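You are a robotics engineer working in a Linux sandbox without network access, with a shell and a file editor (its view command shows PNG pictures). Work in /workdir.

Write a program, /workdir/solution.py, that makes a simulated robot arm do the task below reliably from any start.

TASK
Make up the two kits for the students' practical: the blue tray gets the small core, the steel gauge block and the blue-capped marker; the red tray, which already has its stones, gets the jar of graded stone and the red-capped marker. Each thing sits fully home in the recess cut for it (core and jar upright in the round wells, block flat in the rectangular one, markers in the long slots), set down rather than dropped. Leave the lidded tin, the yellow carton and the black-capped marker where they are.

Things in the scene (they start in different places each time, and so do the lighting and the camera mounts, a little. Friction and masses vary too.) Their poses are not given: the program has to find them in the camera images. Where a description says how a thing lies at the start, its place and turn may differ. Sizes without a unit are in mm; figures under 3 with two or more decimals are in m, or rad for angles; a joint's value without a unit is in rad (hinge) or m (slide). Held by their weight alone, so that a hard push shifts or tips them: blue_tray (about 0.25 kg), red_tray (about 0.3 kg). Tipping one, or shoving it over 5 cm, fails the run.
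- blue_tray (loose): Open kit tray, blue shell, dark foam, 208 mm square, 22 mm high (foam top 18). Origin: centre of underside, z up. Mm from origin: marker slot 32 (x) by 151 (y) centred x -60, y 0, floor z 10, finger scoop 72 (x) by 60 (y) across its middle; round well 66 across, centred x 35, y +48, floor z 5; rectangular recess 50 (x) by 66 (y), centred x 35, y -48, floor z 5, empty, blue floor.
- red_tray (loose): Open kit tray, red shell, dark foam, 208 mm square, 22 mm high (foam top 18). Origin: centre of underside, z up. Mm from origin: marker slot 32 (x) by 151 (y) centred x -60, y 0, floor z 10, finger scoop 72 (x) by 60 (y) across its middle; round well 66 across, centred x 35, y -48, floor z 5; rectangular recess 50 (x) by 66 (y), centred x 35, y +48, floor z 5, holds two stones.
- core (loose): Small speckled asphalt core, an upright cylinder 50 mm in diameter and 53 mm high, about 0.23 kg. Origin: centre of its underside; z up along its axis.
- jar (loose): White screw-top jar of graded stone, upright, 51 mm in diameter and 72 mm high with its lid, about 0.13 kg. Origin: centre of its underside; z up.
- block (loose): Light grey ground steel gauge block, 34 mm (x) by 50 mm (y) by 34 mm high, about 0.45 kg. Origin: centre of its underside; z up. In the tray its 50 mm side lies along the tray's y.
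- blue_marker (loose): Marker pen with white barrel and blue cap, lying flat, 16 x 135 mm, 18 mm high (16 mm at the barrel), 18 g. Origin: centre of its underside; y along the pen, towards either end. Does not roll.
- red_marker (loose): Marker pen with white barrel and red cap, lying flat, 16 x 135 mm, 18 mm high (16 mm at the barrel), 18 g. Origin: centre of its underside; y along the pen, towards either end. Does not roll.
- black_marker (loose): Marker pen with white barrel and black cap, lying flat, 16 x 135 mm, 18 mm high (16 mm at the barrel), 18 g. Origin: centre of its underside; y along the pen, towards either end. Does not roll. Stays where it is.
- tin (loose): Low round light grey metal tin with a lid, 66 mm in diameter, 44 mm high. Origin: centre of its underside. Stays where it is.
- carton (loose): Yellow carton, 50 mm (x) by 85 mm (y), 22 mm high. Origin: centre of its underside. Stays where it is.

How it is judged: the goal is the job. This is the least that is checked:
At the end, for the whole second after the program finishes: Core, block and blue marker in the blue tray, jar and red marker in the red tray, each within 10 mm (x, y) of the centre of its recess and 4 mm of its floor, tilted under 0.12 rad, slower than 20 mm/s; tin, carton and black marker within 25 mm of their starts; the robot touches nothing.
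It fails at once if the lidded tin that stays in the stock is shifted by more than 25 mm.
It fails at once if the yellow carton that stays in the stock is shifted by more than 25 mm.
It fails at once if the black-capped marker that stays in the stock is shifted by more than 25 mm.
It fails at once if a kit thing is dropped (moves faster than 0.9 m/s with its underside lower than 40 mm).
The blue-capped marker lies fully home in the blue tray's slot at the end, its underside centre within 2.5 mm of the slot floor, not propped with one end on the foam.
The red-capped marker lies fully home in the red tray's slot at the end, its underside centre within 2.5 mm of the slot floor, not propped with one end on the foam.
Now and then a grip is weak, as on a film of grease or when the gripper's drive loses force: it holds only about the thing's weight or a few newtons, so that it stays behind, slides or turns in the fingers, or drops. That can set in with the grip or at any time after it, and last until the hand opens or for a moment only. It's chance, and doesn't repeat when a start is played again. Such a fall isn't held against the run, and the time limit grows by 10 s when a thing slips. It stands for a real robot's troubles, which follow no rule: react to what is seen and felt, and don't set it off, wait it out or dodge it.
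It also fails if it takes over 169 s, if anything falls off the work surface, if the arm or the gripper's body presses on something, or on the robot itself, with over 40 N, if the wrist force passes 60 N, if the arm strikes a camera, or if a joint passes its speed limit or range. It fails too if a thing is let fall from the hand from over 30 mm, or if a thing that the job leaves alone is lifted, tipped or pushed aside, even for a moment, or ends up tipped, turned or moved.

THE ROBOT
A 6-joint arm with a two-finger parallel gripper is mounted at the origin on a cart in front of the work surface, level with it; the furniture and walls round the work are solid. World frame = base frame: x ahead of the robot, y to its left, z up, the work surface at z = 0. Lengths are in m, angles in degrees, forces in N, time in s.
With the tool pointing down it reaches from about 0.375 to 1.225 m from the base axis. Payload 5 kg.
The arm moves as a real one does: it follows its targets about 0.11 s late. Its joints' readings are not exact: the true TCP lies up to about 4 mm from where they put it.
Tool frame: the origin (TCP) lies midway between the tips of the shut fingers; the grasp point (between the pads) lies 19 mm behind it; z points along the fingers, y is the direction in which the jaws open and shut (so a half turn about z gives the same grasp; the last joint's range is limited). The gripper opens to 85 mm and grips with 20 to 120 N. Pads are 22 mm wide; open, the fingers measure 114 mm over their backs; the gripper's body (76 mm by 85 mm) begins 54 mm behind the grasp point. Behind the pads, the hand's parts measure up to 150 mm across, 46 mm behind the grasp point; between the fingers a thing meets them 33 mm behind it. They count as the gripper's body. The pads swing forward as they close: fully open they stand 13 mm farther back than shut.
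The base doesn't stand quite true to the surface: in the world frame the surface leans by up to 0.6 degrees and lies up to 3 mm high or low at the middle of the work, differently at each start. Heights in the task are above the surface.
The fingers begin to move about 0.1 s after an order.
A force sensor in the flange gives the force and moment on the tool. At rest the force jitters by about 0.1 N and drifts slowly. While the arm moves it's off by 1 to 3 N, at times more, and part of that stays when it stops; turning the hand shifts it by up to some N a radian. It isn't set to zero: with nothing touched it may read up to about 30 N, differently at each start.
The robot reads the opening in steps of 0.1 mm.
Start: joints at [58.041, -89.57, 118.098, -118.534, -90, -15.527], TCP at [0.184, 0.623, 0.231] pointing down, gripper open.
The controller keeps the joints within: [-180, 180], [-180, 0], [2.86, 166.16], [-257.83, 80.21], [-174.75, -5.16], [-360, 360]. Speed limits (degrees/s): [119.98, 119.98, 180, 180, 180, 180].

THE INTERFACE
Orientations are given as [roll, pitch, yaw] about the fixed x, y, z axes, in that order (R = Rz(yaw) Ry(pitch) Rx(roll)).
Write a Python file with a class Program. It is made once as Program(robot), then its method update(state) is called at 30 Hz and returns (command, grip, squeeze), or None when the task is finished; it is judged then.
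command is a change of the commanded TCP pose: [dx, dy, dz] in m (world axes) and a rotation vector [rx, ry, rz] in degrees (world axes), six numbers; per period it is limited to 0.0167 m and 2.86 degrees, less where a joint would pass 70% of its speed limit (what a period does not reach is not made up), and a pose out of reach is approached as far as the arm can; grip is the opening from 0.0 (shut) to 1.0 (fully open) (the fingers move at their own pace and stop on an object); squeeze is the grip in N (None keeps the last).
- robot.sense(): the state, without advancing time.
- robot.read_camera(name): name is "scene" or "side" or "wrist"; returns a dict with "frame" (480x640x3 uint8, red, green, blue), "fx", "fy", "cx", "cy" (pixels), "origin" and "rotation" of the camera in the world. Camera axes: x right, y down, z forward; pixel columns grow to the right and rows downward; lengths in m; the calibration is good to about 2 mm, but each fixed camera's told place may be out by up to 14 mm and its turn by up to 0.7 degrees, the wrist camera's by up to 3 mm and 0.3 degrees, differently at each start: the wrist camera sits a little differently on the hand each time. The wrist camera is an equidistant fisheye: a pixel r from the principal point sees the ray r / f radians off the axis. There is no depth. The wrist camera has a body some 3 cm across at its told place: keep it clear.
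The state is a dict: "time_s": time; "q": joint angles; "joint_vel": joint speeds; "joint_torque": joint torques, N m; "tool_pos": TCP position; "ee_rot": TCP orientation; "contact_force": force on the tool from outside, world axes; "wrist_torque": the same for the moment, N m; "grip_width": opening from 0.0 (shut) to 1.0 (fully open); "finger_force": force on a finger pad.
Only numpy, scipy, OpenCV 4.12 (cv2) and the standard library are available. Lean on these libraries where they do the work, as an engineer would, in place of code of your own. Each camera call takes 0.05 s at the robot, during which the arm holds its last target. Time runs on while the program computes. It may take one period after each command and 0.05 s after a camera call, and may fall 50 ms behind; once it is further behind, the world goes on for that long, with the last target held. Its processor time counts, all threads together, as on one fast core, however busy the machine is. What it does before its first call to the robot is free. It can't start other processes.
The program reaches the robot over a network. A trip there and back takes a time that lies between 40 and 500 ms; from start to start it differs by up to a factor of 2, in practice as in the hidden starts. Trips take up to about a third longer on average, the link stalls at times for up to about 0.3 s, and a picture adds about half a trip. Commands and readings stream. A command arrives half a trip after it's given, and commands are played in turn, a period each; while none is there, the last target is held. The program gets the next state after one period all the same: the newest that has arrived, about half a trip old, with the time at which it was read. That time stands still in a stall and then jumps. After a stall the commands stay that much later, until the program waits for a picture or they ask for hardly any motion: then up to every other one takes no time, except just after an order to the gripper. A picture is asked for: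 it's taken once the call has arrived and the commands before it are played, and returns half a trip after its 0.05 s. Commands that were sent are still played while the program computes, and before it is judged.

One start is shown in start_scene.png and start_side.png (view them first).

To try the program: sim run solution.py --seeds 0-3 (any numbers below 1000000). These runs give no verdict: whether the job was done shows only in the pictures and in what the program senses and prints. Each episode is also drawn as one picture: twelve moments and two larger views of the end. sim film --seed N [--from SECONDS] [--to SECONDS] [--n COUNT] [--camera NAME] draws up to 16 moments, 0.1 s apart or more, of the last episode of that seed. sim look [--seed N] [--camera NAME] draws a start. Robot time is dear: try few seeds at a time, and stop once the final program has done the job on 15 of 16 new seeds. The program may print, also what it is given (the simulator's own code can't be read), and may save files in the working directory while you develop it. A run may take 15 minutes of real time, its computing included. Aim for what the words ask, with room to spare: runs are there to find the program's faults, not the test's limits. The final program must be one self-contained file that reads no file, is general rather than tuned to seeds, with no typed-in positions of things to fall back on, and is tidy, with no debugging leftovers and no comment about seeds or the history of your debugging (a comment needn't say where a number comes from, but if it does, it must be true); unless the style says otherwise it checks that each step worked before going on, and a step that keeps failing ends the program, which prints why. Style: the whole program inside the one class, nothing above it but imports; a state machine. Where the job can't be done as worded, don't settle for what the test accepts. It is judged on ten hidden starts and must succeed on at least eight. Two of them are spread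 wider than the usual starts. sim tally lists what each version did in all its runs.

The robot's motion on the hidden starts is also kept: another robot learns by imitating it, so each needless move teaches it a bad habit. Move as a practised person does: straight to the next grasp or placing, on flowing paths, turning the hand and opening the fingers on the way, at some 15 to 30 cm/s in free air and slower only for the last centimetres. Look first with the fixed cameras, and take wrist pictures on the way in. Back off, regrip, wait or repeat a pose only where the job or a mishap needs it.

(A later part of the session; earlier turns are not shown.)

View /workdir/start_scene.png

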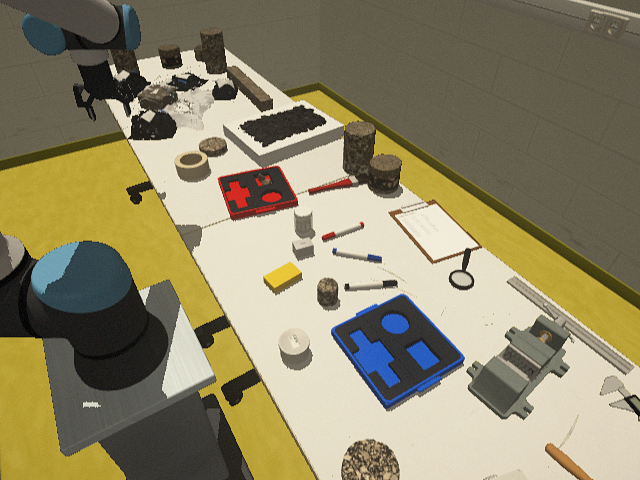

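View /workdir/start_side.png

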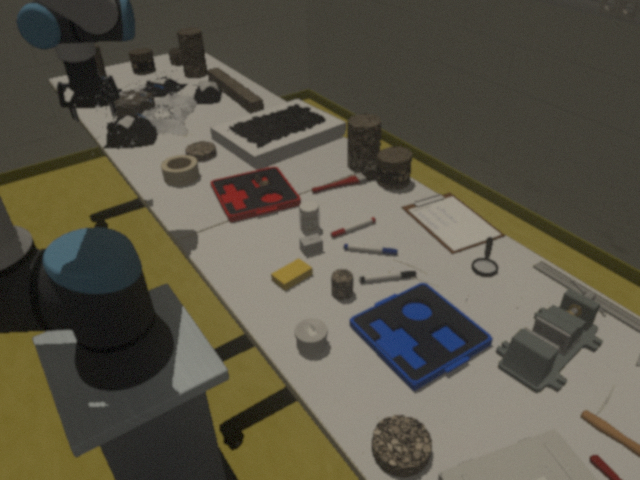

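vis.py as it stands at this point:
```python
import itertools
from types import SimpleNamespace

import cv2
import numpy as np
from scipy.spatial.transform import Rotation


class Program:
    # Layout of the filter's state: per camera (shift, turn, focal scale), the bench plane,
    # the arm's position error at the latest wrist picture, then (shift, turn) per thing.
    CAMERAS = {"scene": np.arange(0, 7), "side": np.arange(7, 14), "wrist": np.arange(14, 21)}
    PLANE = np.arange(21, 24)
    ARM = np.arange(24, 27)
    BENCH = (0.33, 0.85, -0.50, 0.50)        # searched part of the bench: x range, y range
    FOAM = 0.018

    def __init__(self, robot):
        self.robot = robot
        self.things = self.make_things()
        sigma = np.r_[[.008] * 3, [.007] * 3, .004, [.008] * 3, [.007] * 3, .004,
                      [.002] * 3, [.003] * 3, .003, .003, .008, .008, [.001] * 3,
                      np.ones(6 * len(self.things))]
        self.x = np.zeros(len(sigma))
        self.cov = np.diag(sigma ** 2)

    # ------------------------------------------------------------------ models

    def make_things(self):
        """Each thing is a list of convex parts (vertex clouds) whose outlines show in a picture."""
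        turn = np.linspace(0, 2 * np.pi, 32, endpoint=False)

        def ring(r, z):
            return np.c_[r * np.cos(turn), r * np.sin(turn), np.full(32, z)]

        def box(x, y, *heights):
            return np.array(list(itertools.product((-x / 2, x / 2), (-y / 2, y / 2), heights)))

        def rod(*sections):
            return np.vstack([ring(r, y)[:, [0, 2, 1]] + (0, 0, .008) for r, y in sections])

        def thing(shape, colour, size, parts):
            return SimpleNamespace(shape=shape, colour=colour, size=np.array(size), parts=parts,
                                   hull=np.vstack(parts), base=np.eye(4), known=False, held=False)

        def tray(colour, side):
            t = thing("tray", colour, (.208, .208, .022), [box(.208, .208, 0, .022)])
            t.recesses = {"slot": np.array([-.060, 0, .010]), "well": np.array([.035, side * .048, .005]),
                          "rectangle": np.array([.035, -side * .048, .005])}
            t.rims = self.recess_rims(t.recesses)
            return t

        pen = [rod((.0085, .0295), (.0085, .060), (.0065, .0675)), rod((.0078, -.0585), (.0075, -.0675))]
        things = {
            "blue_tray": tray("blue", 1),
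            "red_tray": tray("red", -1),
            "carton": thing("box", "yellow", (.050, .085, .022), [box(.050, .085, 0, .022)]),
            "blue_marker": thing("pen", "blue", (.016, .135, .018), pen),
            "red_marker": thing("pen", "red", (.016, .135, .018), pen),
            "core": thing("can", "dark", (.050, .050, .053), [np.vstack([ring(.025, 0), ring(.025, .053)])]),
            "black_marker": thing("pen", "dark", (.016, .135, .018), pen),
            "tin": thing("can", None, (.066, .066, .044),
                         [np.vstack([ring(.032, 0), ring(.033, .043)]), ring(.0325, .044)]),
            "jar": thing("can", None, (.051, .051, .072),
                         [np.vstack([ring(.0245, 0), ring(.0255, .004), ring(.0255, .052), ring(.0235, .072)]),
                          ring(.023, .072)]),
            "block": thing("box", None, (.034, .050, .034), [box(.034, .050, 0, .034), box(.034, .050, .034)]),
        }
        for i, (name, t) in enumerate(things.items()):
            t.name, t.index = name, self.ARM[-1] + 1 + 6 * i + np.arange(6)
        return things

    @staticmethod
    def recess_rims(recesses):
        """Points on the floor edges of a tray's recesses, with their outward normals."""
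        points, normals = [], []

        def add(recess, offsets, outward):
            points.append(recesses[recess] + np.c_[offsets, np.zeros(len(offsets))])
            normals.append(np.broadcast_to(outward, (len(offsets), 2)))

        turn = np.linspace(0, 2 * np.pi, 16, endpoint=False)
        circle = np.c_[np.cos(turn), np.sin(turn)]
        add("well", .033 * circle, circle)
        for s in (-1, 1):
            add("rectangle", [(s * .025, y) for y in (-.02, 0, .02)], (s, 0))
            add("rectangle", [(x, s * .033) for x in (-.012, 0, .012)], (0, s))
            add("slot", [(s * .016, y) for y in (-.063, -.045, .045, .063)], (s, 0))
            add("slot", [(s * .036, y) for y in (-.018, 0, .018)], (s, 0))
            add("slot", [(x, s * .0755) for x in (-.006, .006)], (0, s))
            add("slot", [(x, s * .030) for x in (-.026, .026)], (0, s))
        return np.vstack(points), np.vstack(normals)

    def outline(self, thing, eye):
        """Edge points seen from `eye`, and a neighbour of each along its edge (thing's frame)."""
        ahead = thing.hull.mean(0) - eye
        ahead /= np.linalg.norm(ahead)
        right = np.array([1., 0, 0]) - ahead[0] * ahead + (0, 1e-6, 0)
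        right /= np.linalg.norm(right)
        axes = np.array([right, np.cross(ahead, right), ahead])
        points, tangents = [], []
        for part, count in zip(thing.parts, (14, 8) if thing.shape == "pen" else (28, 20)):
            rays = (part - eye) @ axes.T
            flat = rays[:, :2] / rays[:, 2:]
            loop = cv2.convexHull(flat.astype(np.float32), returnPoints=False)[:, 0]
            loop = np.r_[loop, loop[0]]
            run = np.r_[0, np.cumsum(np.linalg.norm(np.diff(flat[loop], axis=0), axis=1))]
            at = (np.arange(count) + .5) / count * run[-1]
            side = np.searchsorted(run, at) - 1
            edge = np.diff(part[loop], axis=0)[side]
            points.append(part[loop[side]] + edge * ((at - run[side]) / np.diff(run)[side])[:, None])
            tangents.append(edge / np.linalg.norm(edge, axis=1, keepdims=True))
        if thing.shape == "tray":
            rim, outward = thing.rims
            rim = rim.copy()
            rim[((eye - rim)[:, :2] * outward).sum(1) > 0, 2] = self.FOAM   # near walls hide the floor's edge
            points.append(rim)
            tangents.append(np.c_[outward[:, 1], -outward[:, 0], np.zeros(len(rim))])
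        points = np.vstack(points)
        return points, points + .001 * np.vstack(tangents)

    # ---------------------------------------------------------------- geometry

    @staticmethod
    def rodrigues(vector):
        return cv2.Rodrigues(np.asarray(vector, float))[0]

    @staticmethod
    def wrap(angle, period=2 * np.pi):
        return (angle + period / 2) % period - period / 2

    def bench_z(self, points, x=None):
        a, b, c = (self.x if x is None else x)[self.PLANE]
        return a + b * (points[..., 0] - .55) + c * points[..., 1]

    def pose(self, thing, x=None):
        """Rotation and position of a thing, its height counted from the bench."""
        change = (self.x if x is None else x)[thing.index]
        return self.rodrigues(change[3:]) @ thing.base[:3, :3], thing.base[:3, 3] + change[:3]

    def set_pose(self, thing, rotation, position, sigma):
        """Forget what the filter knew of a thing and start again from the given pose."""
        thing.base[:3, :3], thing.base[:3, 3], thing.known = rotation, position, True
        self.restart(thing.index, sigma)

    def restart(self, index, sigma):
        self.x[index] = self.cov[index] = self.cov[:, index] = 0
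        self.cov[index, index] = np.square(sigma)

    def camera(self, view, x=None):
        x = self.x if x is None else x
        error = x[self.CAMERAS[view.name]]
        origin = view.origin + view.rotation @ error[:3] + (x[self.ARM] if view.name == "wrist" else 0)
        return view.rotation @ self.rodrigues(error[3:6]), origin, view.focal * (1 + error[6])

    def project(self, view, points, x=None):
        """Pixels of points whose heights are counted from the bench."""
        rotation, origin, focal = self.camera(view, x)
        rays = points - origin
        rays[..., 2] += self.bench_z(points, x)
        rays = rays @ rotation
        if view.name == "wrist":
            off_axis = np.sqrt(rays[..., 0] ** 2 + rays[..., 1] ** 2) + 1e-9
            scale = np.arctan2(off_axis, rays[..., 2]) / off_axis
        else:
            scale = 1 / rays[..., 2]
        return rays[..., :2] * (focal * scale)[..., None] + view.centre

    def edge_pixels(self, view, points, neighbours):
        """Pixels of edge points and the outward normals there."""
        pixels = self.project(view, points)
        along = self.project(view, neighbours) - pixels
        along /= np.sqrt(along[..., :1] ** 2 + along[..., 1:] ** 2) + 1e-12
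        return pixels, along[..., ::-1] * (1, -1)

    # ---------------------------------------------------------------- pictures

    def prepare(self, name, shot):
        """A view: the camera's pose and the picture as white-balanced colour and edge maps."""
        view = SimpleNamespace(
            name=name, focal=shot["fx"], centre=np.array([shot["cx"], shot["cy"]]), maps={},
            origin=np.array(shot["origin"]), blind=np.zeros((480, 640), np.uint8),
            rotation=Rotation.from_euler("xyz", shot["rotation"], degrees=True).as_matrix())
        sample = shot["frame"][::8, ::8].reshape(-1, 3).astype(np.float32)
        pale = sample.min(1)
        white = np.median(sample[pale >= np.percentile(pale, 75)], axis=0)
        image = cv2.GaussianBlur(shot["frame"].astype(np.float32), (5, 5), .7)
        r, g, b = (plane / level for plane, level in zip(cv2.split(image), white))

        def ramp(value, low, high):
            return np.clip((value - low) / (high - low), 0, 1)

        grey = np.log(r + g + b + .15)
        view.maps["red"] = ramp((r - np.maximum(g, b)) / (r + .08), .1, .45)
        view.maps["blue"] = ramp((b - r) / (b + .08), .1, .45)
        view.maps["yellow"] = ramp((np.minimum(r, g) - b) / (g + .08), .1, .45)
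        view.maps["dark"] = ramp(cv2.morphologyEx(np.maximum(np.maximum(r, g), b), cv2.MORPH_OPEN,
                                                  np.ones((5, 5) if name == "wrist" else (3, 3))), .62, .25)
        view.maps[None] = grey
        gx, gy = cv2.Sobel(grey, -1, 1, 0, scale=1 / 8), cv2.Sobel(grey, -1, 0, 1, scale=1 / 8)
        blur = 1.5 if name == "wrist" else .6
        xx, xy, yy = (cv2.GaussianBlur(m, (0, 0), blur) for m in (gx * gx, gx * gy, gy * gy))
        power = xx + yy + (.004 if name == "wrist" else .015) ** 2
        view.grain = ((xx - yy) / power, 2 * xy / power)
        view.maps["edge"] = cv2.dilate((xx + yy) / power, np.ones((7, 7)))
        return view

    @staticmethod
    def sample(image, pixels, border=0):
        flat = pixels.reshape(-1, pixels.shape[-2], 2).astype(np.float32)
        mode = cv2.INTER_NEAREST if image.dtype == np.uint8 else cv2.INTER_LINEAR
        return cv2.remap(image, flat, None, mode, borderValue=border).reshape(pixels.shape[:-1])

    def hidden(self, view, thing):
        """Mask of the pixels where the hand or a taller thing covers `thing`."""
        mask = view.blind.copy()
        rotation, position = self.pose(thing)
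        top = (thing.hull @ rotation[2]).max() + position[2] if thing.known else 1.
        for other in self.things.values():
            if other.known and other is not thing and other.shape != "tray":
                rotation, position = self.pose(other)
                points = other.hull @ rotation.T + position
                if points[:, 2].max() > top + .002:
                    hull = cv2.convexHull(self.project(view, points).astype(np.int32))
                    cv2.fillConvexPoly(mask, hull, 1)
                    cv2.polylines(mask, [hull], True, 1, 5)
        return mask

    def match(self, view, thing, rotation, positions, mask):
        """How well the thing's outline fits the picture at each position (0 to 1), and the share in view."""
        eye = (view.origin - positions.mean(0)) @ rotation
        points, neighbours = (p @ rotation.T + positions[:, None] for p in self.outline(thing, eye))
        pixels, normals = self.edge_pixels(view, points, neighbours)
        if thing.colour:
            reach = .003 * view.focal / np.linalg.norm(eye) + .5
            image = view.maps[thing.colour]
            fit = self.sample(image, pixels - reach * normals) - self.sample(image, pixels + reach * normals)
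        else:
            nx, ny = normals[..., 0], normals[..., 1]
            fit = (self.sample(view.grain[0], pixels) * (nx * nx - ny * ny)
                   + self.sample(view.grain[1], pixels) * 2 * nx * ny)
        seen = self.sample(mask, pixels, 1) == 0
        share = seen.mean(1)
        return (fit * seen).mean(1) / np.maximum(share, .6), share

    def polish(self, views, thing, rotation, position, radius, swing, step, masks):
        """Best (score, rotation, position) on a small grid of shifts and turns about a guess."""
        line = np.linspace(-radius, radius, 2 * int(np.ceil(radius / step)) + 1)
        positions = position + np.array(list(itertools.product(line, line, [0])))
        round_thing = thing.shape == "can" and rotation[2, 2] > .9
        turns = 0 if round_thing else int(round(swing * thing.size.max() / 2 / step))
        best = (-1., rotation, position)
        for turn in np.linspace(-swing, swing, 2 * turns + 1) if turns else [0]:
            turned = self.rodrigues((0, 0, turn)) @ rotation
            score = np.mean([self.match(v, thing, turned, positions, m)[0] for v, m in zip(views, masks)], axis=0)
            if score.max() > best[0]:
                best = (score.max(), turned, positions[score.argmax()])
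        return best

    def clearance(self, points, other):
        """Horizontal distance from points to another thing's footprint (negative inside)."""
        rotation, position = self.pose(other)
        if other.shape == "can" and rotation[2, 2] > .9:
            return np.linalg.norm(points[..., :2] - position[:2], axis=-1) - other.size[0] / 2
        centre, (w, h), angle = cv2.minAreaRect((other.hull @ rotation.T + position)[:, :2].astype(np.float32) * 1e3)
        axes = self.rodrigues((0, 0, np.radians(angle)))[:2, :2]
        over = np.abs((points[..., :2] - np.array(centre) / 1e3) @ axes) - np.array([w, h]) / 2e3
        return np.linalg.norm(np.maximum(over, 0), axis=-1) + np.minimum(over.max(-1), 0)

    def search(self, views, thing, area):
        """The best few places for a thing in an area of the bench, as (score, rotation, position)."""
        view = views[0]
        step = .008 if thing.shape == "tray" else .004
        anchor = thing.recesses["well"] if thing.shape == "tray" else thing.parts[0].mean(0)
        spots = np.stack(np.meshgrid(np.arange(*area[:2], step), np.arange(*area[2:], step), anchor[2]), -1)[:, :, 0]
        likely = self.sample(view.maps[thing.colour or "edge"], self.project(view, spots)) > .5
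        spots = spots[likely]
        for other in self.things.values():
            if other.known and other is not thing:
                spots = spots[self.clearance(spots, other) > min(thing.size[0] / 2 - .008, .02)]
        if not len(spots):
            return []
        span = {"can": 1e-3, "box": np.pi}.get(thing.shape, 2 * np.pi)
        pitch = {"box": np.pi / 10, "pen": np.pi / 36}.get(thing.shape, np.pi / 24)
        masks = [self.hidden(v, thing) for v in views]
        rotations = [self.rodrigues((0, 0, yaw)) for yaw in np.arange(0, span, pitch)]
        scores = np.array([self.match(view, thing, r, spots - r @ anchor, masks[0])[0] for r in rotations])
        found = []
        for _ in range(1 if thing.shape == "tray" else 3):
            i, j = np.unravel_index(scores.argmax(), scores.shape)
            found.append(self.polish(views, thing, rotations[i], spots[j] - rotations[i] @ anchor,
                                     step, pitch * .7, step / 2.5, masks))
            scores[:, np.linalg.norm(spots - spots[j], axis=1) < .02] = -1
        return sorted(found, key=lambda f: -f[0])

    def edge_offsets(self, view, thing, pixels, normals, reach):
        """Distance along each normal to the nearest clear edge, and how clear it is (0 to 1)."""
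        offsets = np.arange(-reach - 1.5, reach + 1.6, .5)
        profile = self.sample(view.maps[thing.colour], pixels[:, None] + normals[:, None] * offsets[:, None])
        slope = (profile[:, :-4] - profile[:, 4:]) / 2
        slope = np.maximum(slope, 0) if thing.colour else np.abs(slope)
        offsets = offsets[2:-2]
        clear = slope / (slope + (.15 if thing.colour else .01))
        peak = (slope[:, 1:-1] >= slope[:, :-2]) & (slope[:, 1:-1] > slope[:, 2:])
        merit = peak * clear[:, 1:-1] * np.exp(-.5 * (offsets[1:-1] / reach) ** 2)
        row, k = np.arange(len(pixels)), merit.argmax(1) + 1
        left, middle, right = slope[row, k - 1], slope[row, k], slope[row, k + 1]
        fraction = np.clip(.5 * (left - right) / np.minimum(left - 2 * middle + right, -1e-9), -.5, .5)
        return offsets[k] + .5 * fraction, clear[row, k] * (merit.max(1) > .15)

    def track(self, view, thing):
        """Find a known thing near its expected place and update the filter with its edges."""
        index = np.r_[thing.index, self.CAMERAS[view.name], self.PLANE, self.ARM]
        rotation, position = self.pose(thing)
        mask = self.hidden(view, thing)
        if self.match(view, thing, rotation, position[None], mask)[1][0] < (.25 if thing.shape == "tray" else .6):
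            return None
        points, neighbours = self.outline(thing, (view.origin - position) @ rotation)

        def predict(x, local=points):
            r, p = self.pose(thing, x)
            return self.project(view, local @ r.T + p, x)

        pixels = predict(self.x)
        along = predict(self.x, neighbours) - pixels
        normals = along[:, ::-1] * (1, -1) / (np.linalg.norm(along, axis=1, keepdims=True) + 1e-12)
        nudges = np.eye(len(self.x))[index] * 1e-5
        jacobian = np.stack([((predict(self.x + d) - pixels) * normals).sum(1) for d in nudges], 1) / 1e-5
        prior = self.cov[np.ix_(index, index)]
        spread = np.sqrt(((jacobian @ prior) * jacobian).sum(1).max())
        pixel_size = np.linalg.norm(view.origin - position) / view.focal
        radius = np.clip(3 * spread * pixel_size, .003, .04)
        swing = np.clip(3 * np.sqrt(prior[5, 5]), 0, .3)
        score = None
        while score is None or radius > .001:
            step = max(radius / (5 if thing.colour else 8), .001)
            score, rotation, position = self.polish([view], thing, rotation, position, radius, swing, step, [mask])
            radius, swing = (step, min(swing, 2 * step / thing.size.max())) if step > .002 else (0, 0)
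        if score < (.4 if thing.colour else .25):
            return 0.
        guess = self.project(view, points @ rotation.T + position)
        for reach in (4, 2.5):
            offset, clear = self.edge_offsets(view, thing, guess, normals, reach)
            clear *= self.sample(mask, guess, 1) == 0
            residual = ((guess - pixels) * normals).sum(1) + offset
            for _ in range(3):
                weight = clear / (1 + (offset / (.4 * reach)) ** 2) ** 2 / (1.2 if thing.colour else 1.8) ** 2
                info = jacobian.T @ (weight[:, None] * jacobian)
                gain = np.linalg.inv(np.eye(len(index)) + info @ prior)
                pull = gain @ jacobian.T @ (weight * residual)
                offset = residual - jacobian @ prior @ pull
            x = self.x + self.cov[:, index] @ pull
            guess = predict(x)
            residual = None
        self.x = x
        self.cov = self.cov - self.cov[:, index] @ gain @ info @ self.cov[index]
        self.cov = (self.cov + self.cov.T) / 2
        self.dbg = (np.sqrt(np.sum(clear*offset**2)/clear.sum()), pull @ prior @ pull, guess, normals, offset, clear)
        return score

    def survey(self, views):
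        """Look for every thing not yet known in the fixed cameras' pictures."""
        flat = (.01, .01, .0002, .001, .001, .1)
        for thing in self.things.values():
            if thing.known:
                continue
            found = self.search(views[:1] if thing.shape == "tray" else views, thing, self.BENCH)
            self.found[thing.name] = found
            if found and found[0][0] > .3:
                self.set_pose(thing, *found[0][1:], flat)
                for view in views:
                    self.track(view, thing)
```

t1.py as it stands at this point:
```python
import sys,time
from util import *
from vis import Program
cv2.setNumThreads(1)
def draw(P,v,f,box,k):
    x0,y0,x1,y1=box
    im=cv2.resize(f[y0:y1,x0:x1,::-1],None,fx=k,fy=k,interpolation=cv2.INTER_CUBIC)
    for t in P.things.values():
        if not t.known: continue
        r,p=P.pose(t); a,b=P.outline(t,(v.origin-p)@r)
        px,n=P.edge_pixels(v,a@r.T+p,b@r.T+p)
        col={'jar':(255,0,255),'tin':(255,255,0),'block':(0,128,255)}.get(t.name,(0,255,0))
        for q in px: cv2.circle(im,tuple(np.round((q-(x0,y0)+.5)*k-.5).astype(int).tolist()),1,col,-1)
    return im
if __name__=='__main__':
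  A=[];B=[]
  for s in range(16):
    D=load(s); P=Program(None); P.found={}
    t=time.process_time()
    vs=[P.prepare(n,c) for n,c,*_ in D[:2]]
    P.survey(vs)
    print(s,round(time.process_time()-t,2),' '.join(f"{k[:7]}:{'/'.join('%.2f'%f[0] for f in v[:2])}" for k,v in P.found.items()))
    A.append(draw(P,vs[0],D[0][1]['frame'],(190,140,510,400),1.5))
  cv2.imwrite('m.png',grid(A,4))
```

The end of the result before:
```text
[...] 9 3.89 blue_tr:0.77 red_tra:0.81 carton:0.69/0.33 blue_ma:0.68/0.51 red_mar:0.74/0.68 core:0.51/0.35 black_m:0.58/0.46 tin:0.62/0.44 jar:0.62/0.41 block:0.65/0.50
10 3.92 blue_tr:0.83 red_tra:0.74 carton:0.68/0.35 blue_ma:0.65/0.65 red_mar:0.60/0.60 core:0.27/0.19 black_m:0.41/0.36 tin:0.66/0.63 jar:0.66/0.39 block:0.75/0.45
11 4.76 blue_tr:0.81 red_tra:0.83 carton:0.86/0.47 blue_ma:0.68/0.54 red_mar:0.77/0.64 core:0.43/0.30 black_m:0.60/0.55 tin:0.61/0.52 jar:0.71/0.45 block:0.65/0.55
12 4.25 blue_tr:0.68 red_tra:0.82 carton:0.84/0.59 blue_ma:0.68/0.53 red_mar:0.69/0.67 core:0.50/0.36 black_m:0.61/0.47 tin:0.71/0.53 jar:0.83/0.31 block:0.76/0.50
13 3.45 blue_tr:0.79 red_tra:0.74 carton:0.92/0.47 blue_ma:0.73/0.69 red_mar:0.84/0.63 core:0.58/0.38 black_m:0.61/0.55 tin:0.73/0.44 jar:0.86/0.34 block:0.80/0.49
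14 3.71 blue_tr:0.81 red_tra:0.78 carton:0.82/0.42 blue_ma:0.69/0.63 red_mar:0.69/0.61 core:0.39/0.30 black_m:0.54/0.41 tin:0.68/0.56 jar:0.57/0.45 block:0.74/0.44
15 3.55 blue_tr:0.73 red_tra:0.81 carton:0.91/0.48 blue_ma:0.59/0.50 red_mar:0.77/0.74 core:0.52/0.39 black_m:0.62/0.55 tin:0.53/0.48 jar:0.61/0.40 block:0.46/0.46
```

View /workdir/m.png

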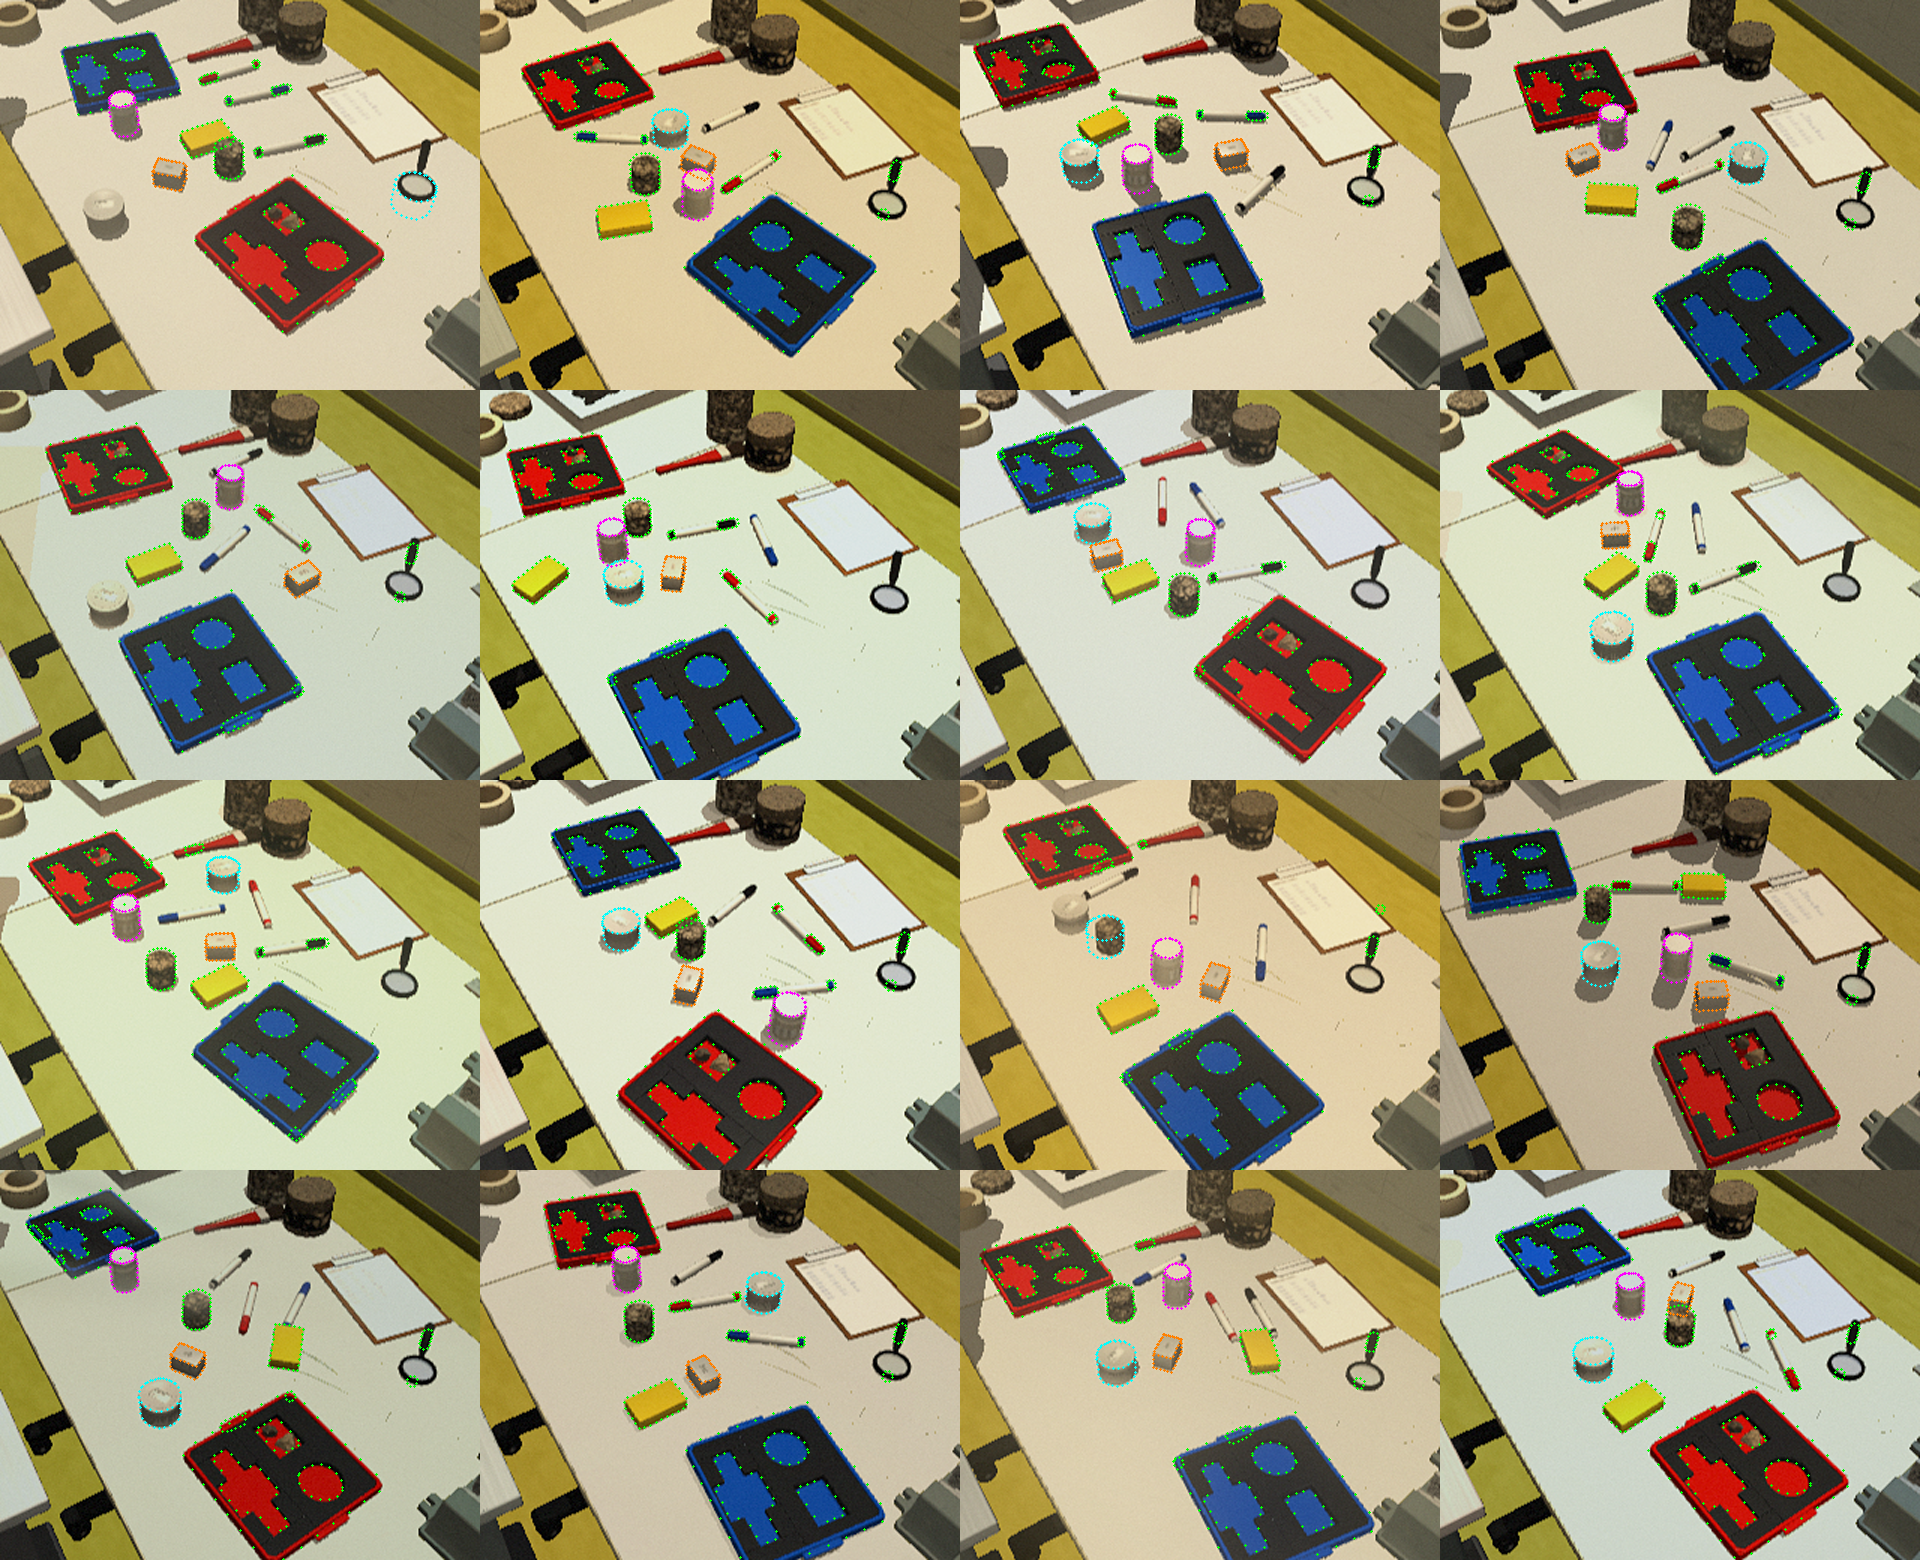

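```bash
cd /workdir; python3 - <<'E'
s=open('vis.py').read()
def rep(a,b,new):
    global s
    i=s.index(a); j=s.index(b,i); s=s[:i]+new+s[j:]
rep("    def project(","    # ---------------------------------------------------------------- pictures",'''    def project(self, view, points, x=None, shifts=None):
        """Pixels of points whose heights are counted from the bench; one row per shift if given."""
        rotation, origin, focal = self.camera(view, x)
        height, slope_x, slope_y = (self.x if x is None else x)[self.PLANE]
        to_camera = np.array([[1, 0, slope_x], [0, 1, slope_y], [0, 0, 1]]) @ rotation
        rays = points @ to_camera + ((0, 0, height - .55 * slope_x) - origin) @ rotation
        u, v, depth = rays[..., 0], rays[..., 1], rays[..., 2]
        if shifts is not None:
            u, v, depth = (np.add.outer(a.astype(np.float32), b.astype(np.float32))
                           for a, b in zip((shifts @ to_camera).T, (u, v, depth)))
        if view.name == "wrist":
            off_axis = np.sqrt(u * u + v * v) + 1e-9
            scale = np.arctan2(off_axis, depth) / off_axis * float(focal)
        else:
            scale = float(focal) / depth
        pixels = np.empty(u.shape, np.result_type(u, 1j))
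        pixels.real, pixels.imag = u * scale + view.centre.real, v * scale + view.centre.imag
        return pixels

''')
s=s.replace('''Pixels of points whose heights are counted from the bench; one row per shift if given.''','''Pixels (column + i row) of points whose heights count from the bench; one row per shift if given.''')
s=s.replace('centre=np.array([shot["cx"], shot["cy"]])','centre=complex(shot["cx"], shot["cy"])')
rep('        view.maps["dark"]','        view.maps[None]','''        darkest = cv2.morphologyEx(np.maximum(np.maximum(r, g), b), cv2.MORPH_OPEN,
                                   np.ones((5, 5) if name == "wrist" else (3, 3)))
        view.maps["dark"] = -np.log(darkest + .05) / .7
''')
rep('    @staticmethod\n    def sample','    def polish','''    @staticmethod
    def sample(image, pixels, border=0):
        where = np.ascontiguousarray(pixels, np.complex64).view(np.float32).reshape(-1, pixels.shape[-1], 2)
        mode = cv2.INTER_NEAREST if image.dtype == np.uint8 else cv2.INTER_LINEAR
        return cv2.remap(image, where, None, mode, borderValue=border).reshape(pixels.shape)

    def cover(self, mask, view, points, margin):
        pixels = self.project(view, points)
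        hull = cv2.convexHull(np.c_[pixels.real, pixels.imag].round().astype(np.int32))
        cv2.fillConvexPoly(mask, hull, 1)
        cv2.polylines(mask, [hull], True, 1, 2 * margin + 1)

    def body(self, thing):
        rotation, position = self.pose(thing)
        return thing.hull @ rotation.T + position

    def hidden(self, view, thing):
        """Mask of the pixels where the hand or a taller thing may cover `thing`."""
        mask = view.blind.copy()
        top = self.body(thing)[:, 2].max() if thing.known else thing.size[2]
        for other in self.things.values():
            if other.known and other is not thing and self.body(other)[:, 2].max() > top + .002:
                self.cover(mask, view, self.body(other), 2 if view.name == "wrist" else 1)
        return mask

    def match(self, view, thing, rotation, positions, mask):
        """How well the thing's outline fits the picture at each position (0 to 1), and the share in view."""
        eye = (view.origin - positions.mean(0)) @ rotation
        points, neighbours = self.outline(thing, eye)
        pixels = self.project(view, points @ rotation.T, shifts=positions)
        normals = (self.project(view, neighbours @ rotation.T, shifts=positions) - pixels) * -1j
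        normals *= 1 / (np.abs(normals) + 1e-9)
        if thing.colour:
            reach = float(.003 * view.focal / np.linalg.norm(eye) + .5) * normals
            image = view.maps[thing.colour]
            inside = self.sample(image, pixels - reach)
            fit = np.clip(inside - self.sample(image, pixels + reach), -1, 1)
        if thing.shape == "pen" or not thing.colour:
            doubled = normals * normals
            grain = self.sample(view.grain[0], pixels) * doubled.real + self.sample(view.grain[1], pixels) * doubled.imag
            if thing.colour:
                barrel = np.abs(points[:, 1] + .0145) < .04
                fit[:, barrel] = (grain - np.clip(inside - (thing.colour == "dark"), 0, 1))[:, barrel]
            else:
                fit = grain
        seen = self.sample(mask, pixels, 1) == 0
        share = seen.mean(1)
        return (fit * seen).mean(1) / np.maximum(share, .8), share

''')
s=s.replace('''        points = np.vstack(points)
        return points,''','''        if thing.shape == "pen":
            for s in (-1, 1):
                across = s * np.array([eye[2] - .008, 0, -eye[0]]) / np.hypot(eye[0], eye[2] - .008)
                points.append(.008 * across + [(0, y, .008) for y in np.linspace(-.048, .019, 5)])
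                tangents.append(np.tile((0., -s, 0), (5, 1)))
        points = np.vstack(points)
        return points,''').replace("(14, 8) if","(12, 8) if")
s=s.replace("(other.hull @ rotation.T + position)[:, :2]","self.body(other)[:, :2]")
s=s.replace("pixels[:, None] + normals[:, None] * offsets[:, None]","pixels[:, None] + normals[:, None] * offsets")
s=s.replace("normals = along[:, ::-1] * (1, -1) / (np.linalg.norm(along, axis=1, keepdims=True) + 1e-12)","normals = -1j * along / (np.abs(along) + 1e-12)")
s=s.replace("((predict(self.x + d) - pixels) * normals).sum(1)","((predict(self.x + d) - pixels) * normals.conj()).real").replace("((guess - pixels) * normals).sum(1)","((guess - pixels) * normals.conj()).real")
s=s.replace("            clear *= self.sample(mask, guess, 1) == 0\n","""            clear *= self.sample(mask, guess, 1) == 0
            if thing.shape == "pen":
                clear *= np.abs(points[:, 1] + .0145) > .04
""")
s=s.replace("found = self.search(views[:1] if thing.shape == \"tray\" else views, thing, self.BENCH)","""area = self.BENCH
            if thing.shape != "tray":
                area = (*area[:2], *sorted(self.pose(self.things[n])[1][1] for n in ("blue_tray", "red_tray")))
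            found = self.search(views[:1] if thing.shape == "tray" else views, thing, area)""")
s=s.replace("""        likely = self.sample(view.maps[thing.colour or "edge"], self.project(view, spots)) > .5
        spots = spots[likely]
""","""        pixels = self.project(view, spots)
        masks = [self.hidden(v, thing) for v in views]
        likely = self.sample(view.maps[thing.colour or "edge"], pixels) > (.9 if thing.colour else .6)
        if thing.shape == "tray":
            likely = cv2.erode(likely.astype(np.uint8), np.ones((3, 3))) > 0
        elif not thing.colour:
            likely &= self.sample(view.maps["dark"], pixels) < 1.5
        spots = spots[likely & (self.sample(masks[0], pixels, 1) == 0)]
""").replace("""        masks = [self.hidden(v, thing) for v in views]
        rotations""","        rotations")
# order: jar before tin
i=s.index('            "tin"'); j=s.index('            "jar"'); k=s.index('            "block"')
s=s[:i]+s[j:k]+s[i:j]+s[k:]
open('vis.py','w').write(s)
t=open('t1.py').read()
t=t.replace("px,n=P.edge_pixels(v,a@r.T+p,b@r.T+p)","px=P.project(v,a@r.T+p); px=np.c_[px.real,px.imag]")
open('t1.py','w').write(t)
E
export OMP_NUM_THREADS=1 OPENBLAS_NUM_THREADS=1; python3 t1.py; python3 -m cProfile -s cumtime t1.py | grep -E "vis.py|remap|tottime" | head -30
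```

View /workdir/m.png

```text
0 1.19 blue_tr:0.68 red_tra:0.79 carton:0.71/0.42 blue_ma:0.66/0.43 red_mar:0.73/0.45 core:0.81/0.47 black_m:0.88/0.68 jar:0.82/0.34 tin:0.44/0.38 block:0.41/0.41
1 1.18 blue_tr:0.84 red_tra:0.77 carton:0.91/0.46 blue_ma:0.73/0.39 red_mar:0.72/0.41 core:0.86/0.49 black_m:0.75/0.60 jar:0.69/0.30 tin:0.65/0.29 block:0.65/0.46
2 1.28 blue_tr:0.85 red_tra:0.75 carton:0.83/0.51 blue_ma:0.79/0.44 red_mar:0.83/0.62 core:0.82/0.57 black_m:0.79/0.79 jar:0.56/0.48 tin:0.65/0.45 block:0.66/0.41
3 1.19 blue_tr:0.81 red_tra:0.77 carton:0.84/0.44 blue_ma:0.52/0.45 red_mar:0.72/0.42 core:0.89/0.54 black_m:0.79/0.65 jar:0.86/0.37 tin:0.74/0.52 block:0.75/0.47
4 0.79 blue_tr:0.86 red_tra:0.79 carton:0.82/0.45 blue_ma:0.56/0.35 red_mar:0.66/0.51 core:0.82/0.45 black_m:0.62/0.60 jar:0.55/0.34 tin:0.41/0.35 block:0.64/0.47
5 0.75 blue_tr:0.87 red_tra:0.72 carton:0.37/0.28 blue_ma:0.57/0.37 red_mar:0.72/0.62 core:0.79/0.61 black_m:0.87/0.63 jar:0.53/0.42 tin:0.62/0.42 block:0.64/0.39
6 0.84 blue_tr:0.81 red_tra:0.77 carton:0.88/0.48 blue_ma:0.40/0.36 red_mar:0.63/0.47 core:0.83/0.46 black_m:0.82/0.56 jar:0.60/0.35 tin:0.61/0.53 block:0.66/0.48
7 0.87 blue_tr:0.80 red_tra:0.68 carton:0.80/0.42 blue_ma:0.44/0.44 red_mar:0.65/0.51 core:0.86/0.59 black_m:0.79/0.68 jar:0.72/0.57 tin:0.66/0.55 block:0.66/0.58
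8 1.15 blue_tr:0.85 red_tra:0.76 carton:0.83/0.45 blue_ma:0.57/0.37 red_mar:0.55/0.55 core:0.80/0.36 black_m:0.81/0.68 jar:0.83/0.47 tin:0.59/0.47 block:0.65/0.61
9 1.33 blue_tr:0.77 red_tra:0.81 carton:0.69/0.33 blue_ma:0.54/0.27 red_mar:0.68/0.48 core:0.75/0.45 black_m:0.69/0.66 jar:0.63/0.42 tin:0.62/0.50 block:0.64/0.47
10 1.17 blue_tr:0.83 red_tra:0.74 carton:0.68/0.35 blue_ma:0.52/0.37 red_mar:0.50/0.47 core:0.58/0.39 black_m:0.69/0.49 jar:0.66/0.43 tin:0.63/0.52 block:0.75/0.45
11 1.07 blue_tr:0.81 red_tra:0.83 carton:0.86/0.45 blue_ma:0.68/0.44 red_mar:0.77/0.53 core:0.74/0.51 black_m:0.69/0.69 jar:0.71/0.45 tin:0.61/0.56 block:0.65/0.59
12 1.24 blue_tr:0.68 red_tra:0.82 carton:0.83/0.52 blue_ma:0.52/0.13 red_mar:0.64/0.48 core:0.80/0.60 black_m:0.64/0.61 jar:0.83/0.34 tin:0.71/0.50 block:0.76/0.52
13 1.27 blue_tr:0.79 red_tra:0.74 carton:0.91/0.47 blue_ma:0.71/0.37 red_mar:0.76/0.41 core:0.91/0.52 black_m:0.78/0.64 jar:0.86/0.34 tin:0.73/0.44 block:0.79/0.47
14 1.15 blue_tr:0.81 red_tra:0.78 carton:0.83/0.42 blue_ma:0.48/0.29 red_mar:0.54/0.54 core:0.79/0.51 black_m:0.60/0.48 jar:0.57/0.43 tin:0.68/0.55 block:0.74/0.46
15 1.15 blue_tr:0.73 red_tra:0.81 carton:0.90/0.48 blue_ma:0.48/0.38 red_mar:0.66/0.45 core:0.76/0.59 black_m:0.74/0.60 jar:0.61/0.43 tin:0.54/0.53 block:0.49/0.44
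   ncalls  tottime  percall  cumtime  percall filename:lineno(function)
       16    0.010    0.001   17.521    1.095 vis.py:384(survey)
    13386    1.908    0.000   15.118    0.001 vis.py:238(match)
      160    0.198    0.001   13.092    0.082 vis.py:286(search)
      936    0.126    0.000    6.407    0.007 vis.py:262(polish)
    13866    1.629    0.000    5.837    0.000 vis.py:94(outline)
      320    0.158    0.000    4.408    0.014 vis.py:332(track)
    35717    1.837    0.000    3.774    0.000 vis.py:161(project)
    55630    0.165    0.000    3.137    0.000 vis.py:213(sample)
    55630    2.809    0.000    2.809    0.000 {remap}
   107088    0.161    0.000    1.060    0.000 vis.py:169(<genexpr>)
    35717    0.351    0.000    0.761    0.000 vis.py:155(camera)
    60837    0.073    0.000    0.668    0.000 vis.py:129(rodrigues)
        1    0.000    0.000    0.516    0.516 vis.py:1(<module>)
       32    0.169    0.005    0.459    0.014 vis.py:182(prepare)
     7350    0.039    0.000    0.417    0.000 vis.py:341(predict)
      720    0.080    0.000    0.287    0.000 vis.py:276(clearance)
      608    0.014    0.000    0.240    0.000 vis.py:229(hidden)
    13558    0.082    0.000    0.206    0.000 vis.py:141(pose)
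     4752    0.025    0.000    0.098    0.000 vis.py:225(body)
      960    0.006    0.000    0.096    0.000 vis.py:219(cover)
      630    0.055    0.000    0.085    0.000 vis.py:317(edge_offsets)
      128    0.000    0.000    0.066    0.001 vis.py:207(<genexpr>)
       16    0.000    0.000    0.038    0.002 vis.py:18(__init__)
       96    0.022    0.000    0.038    0.000 vis.py:194(ramp)
       16    0.001    0.000    0.036    0.002 vis.py:29(make_things)
       32    0.000    0.000    0.021    0.001 vis.py:46(tray)
       32    0.001    0.000    0.019    0.001 vis.py:73(recess_rims)
      416    0.002    0.000    0.015    0.000 vis.py:78(add)
      128    0.012    0.000    0.012    0.000 vis.py:192(<genexpr>)
```

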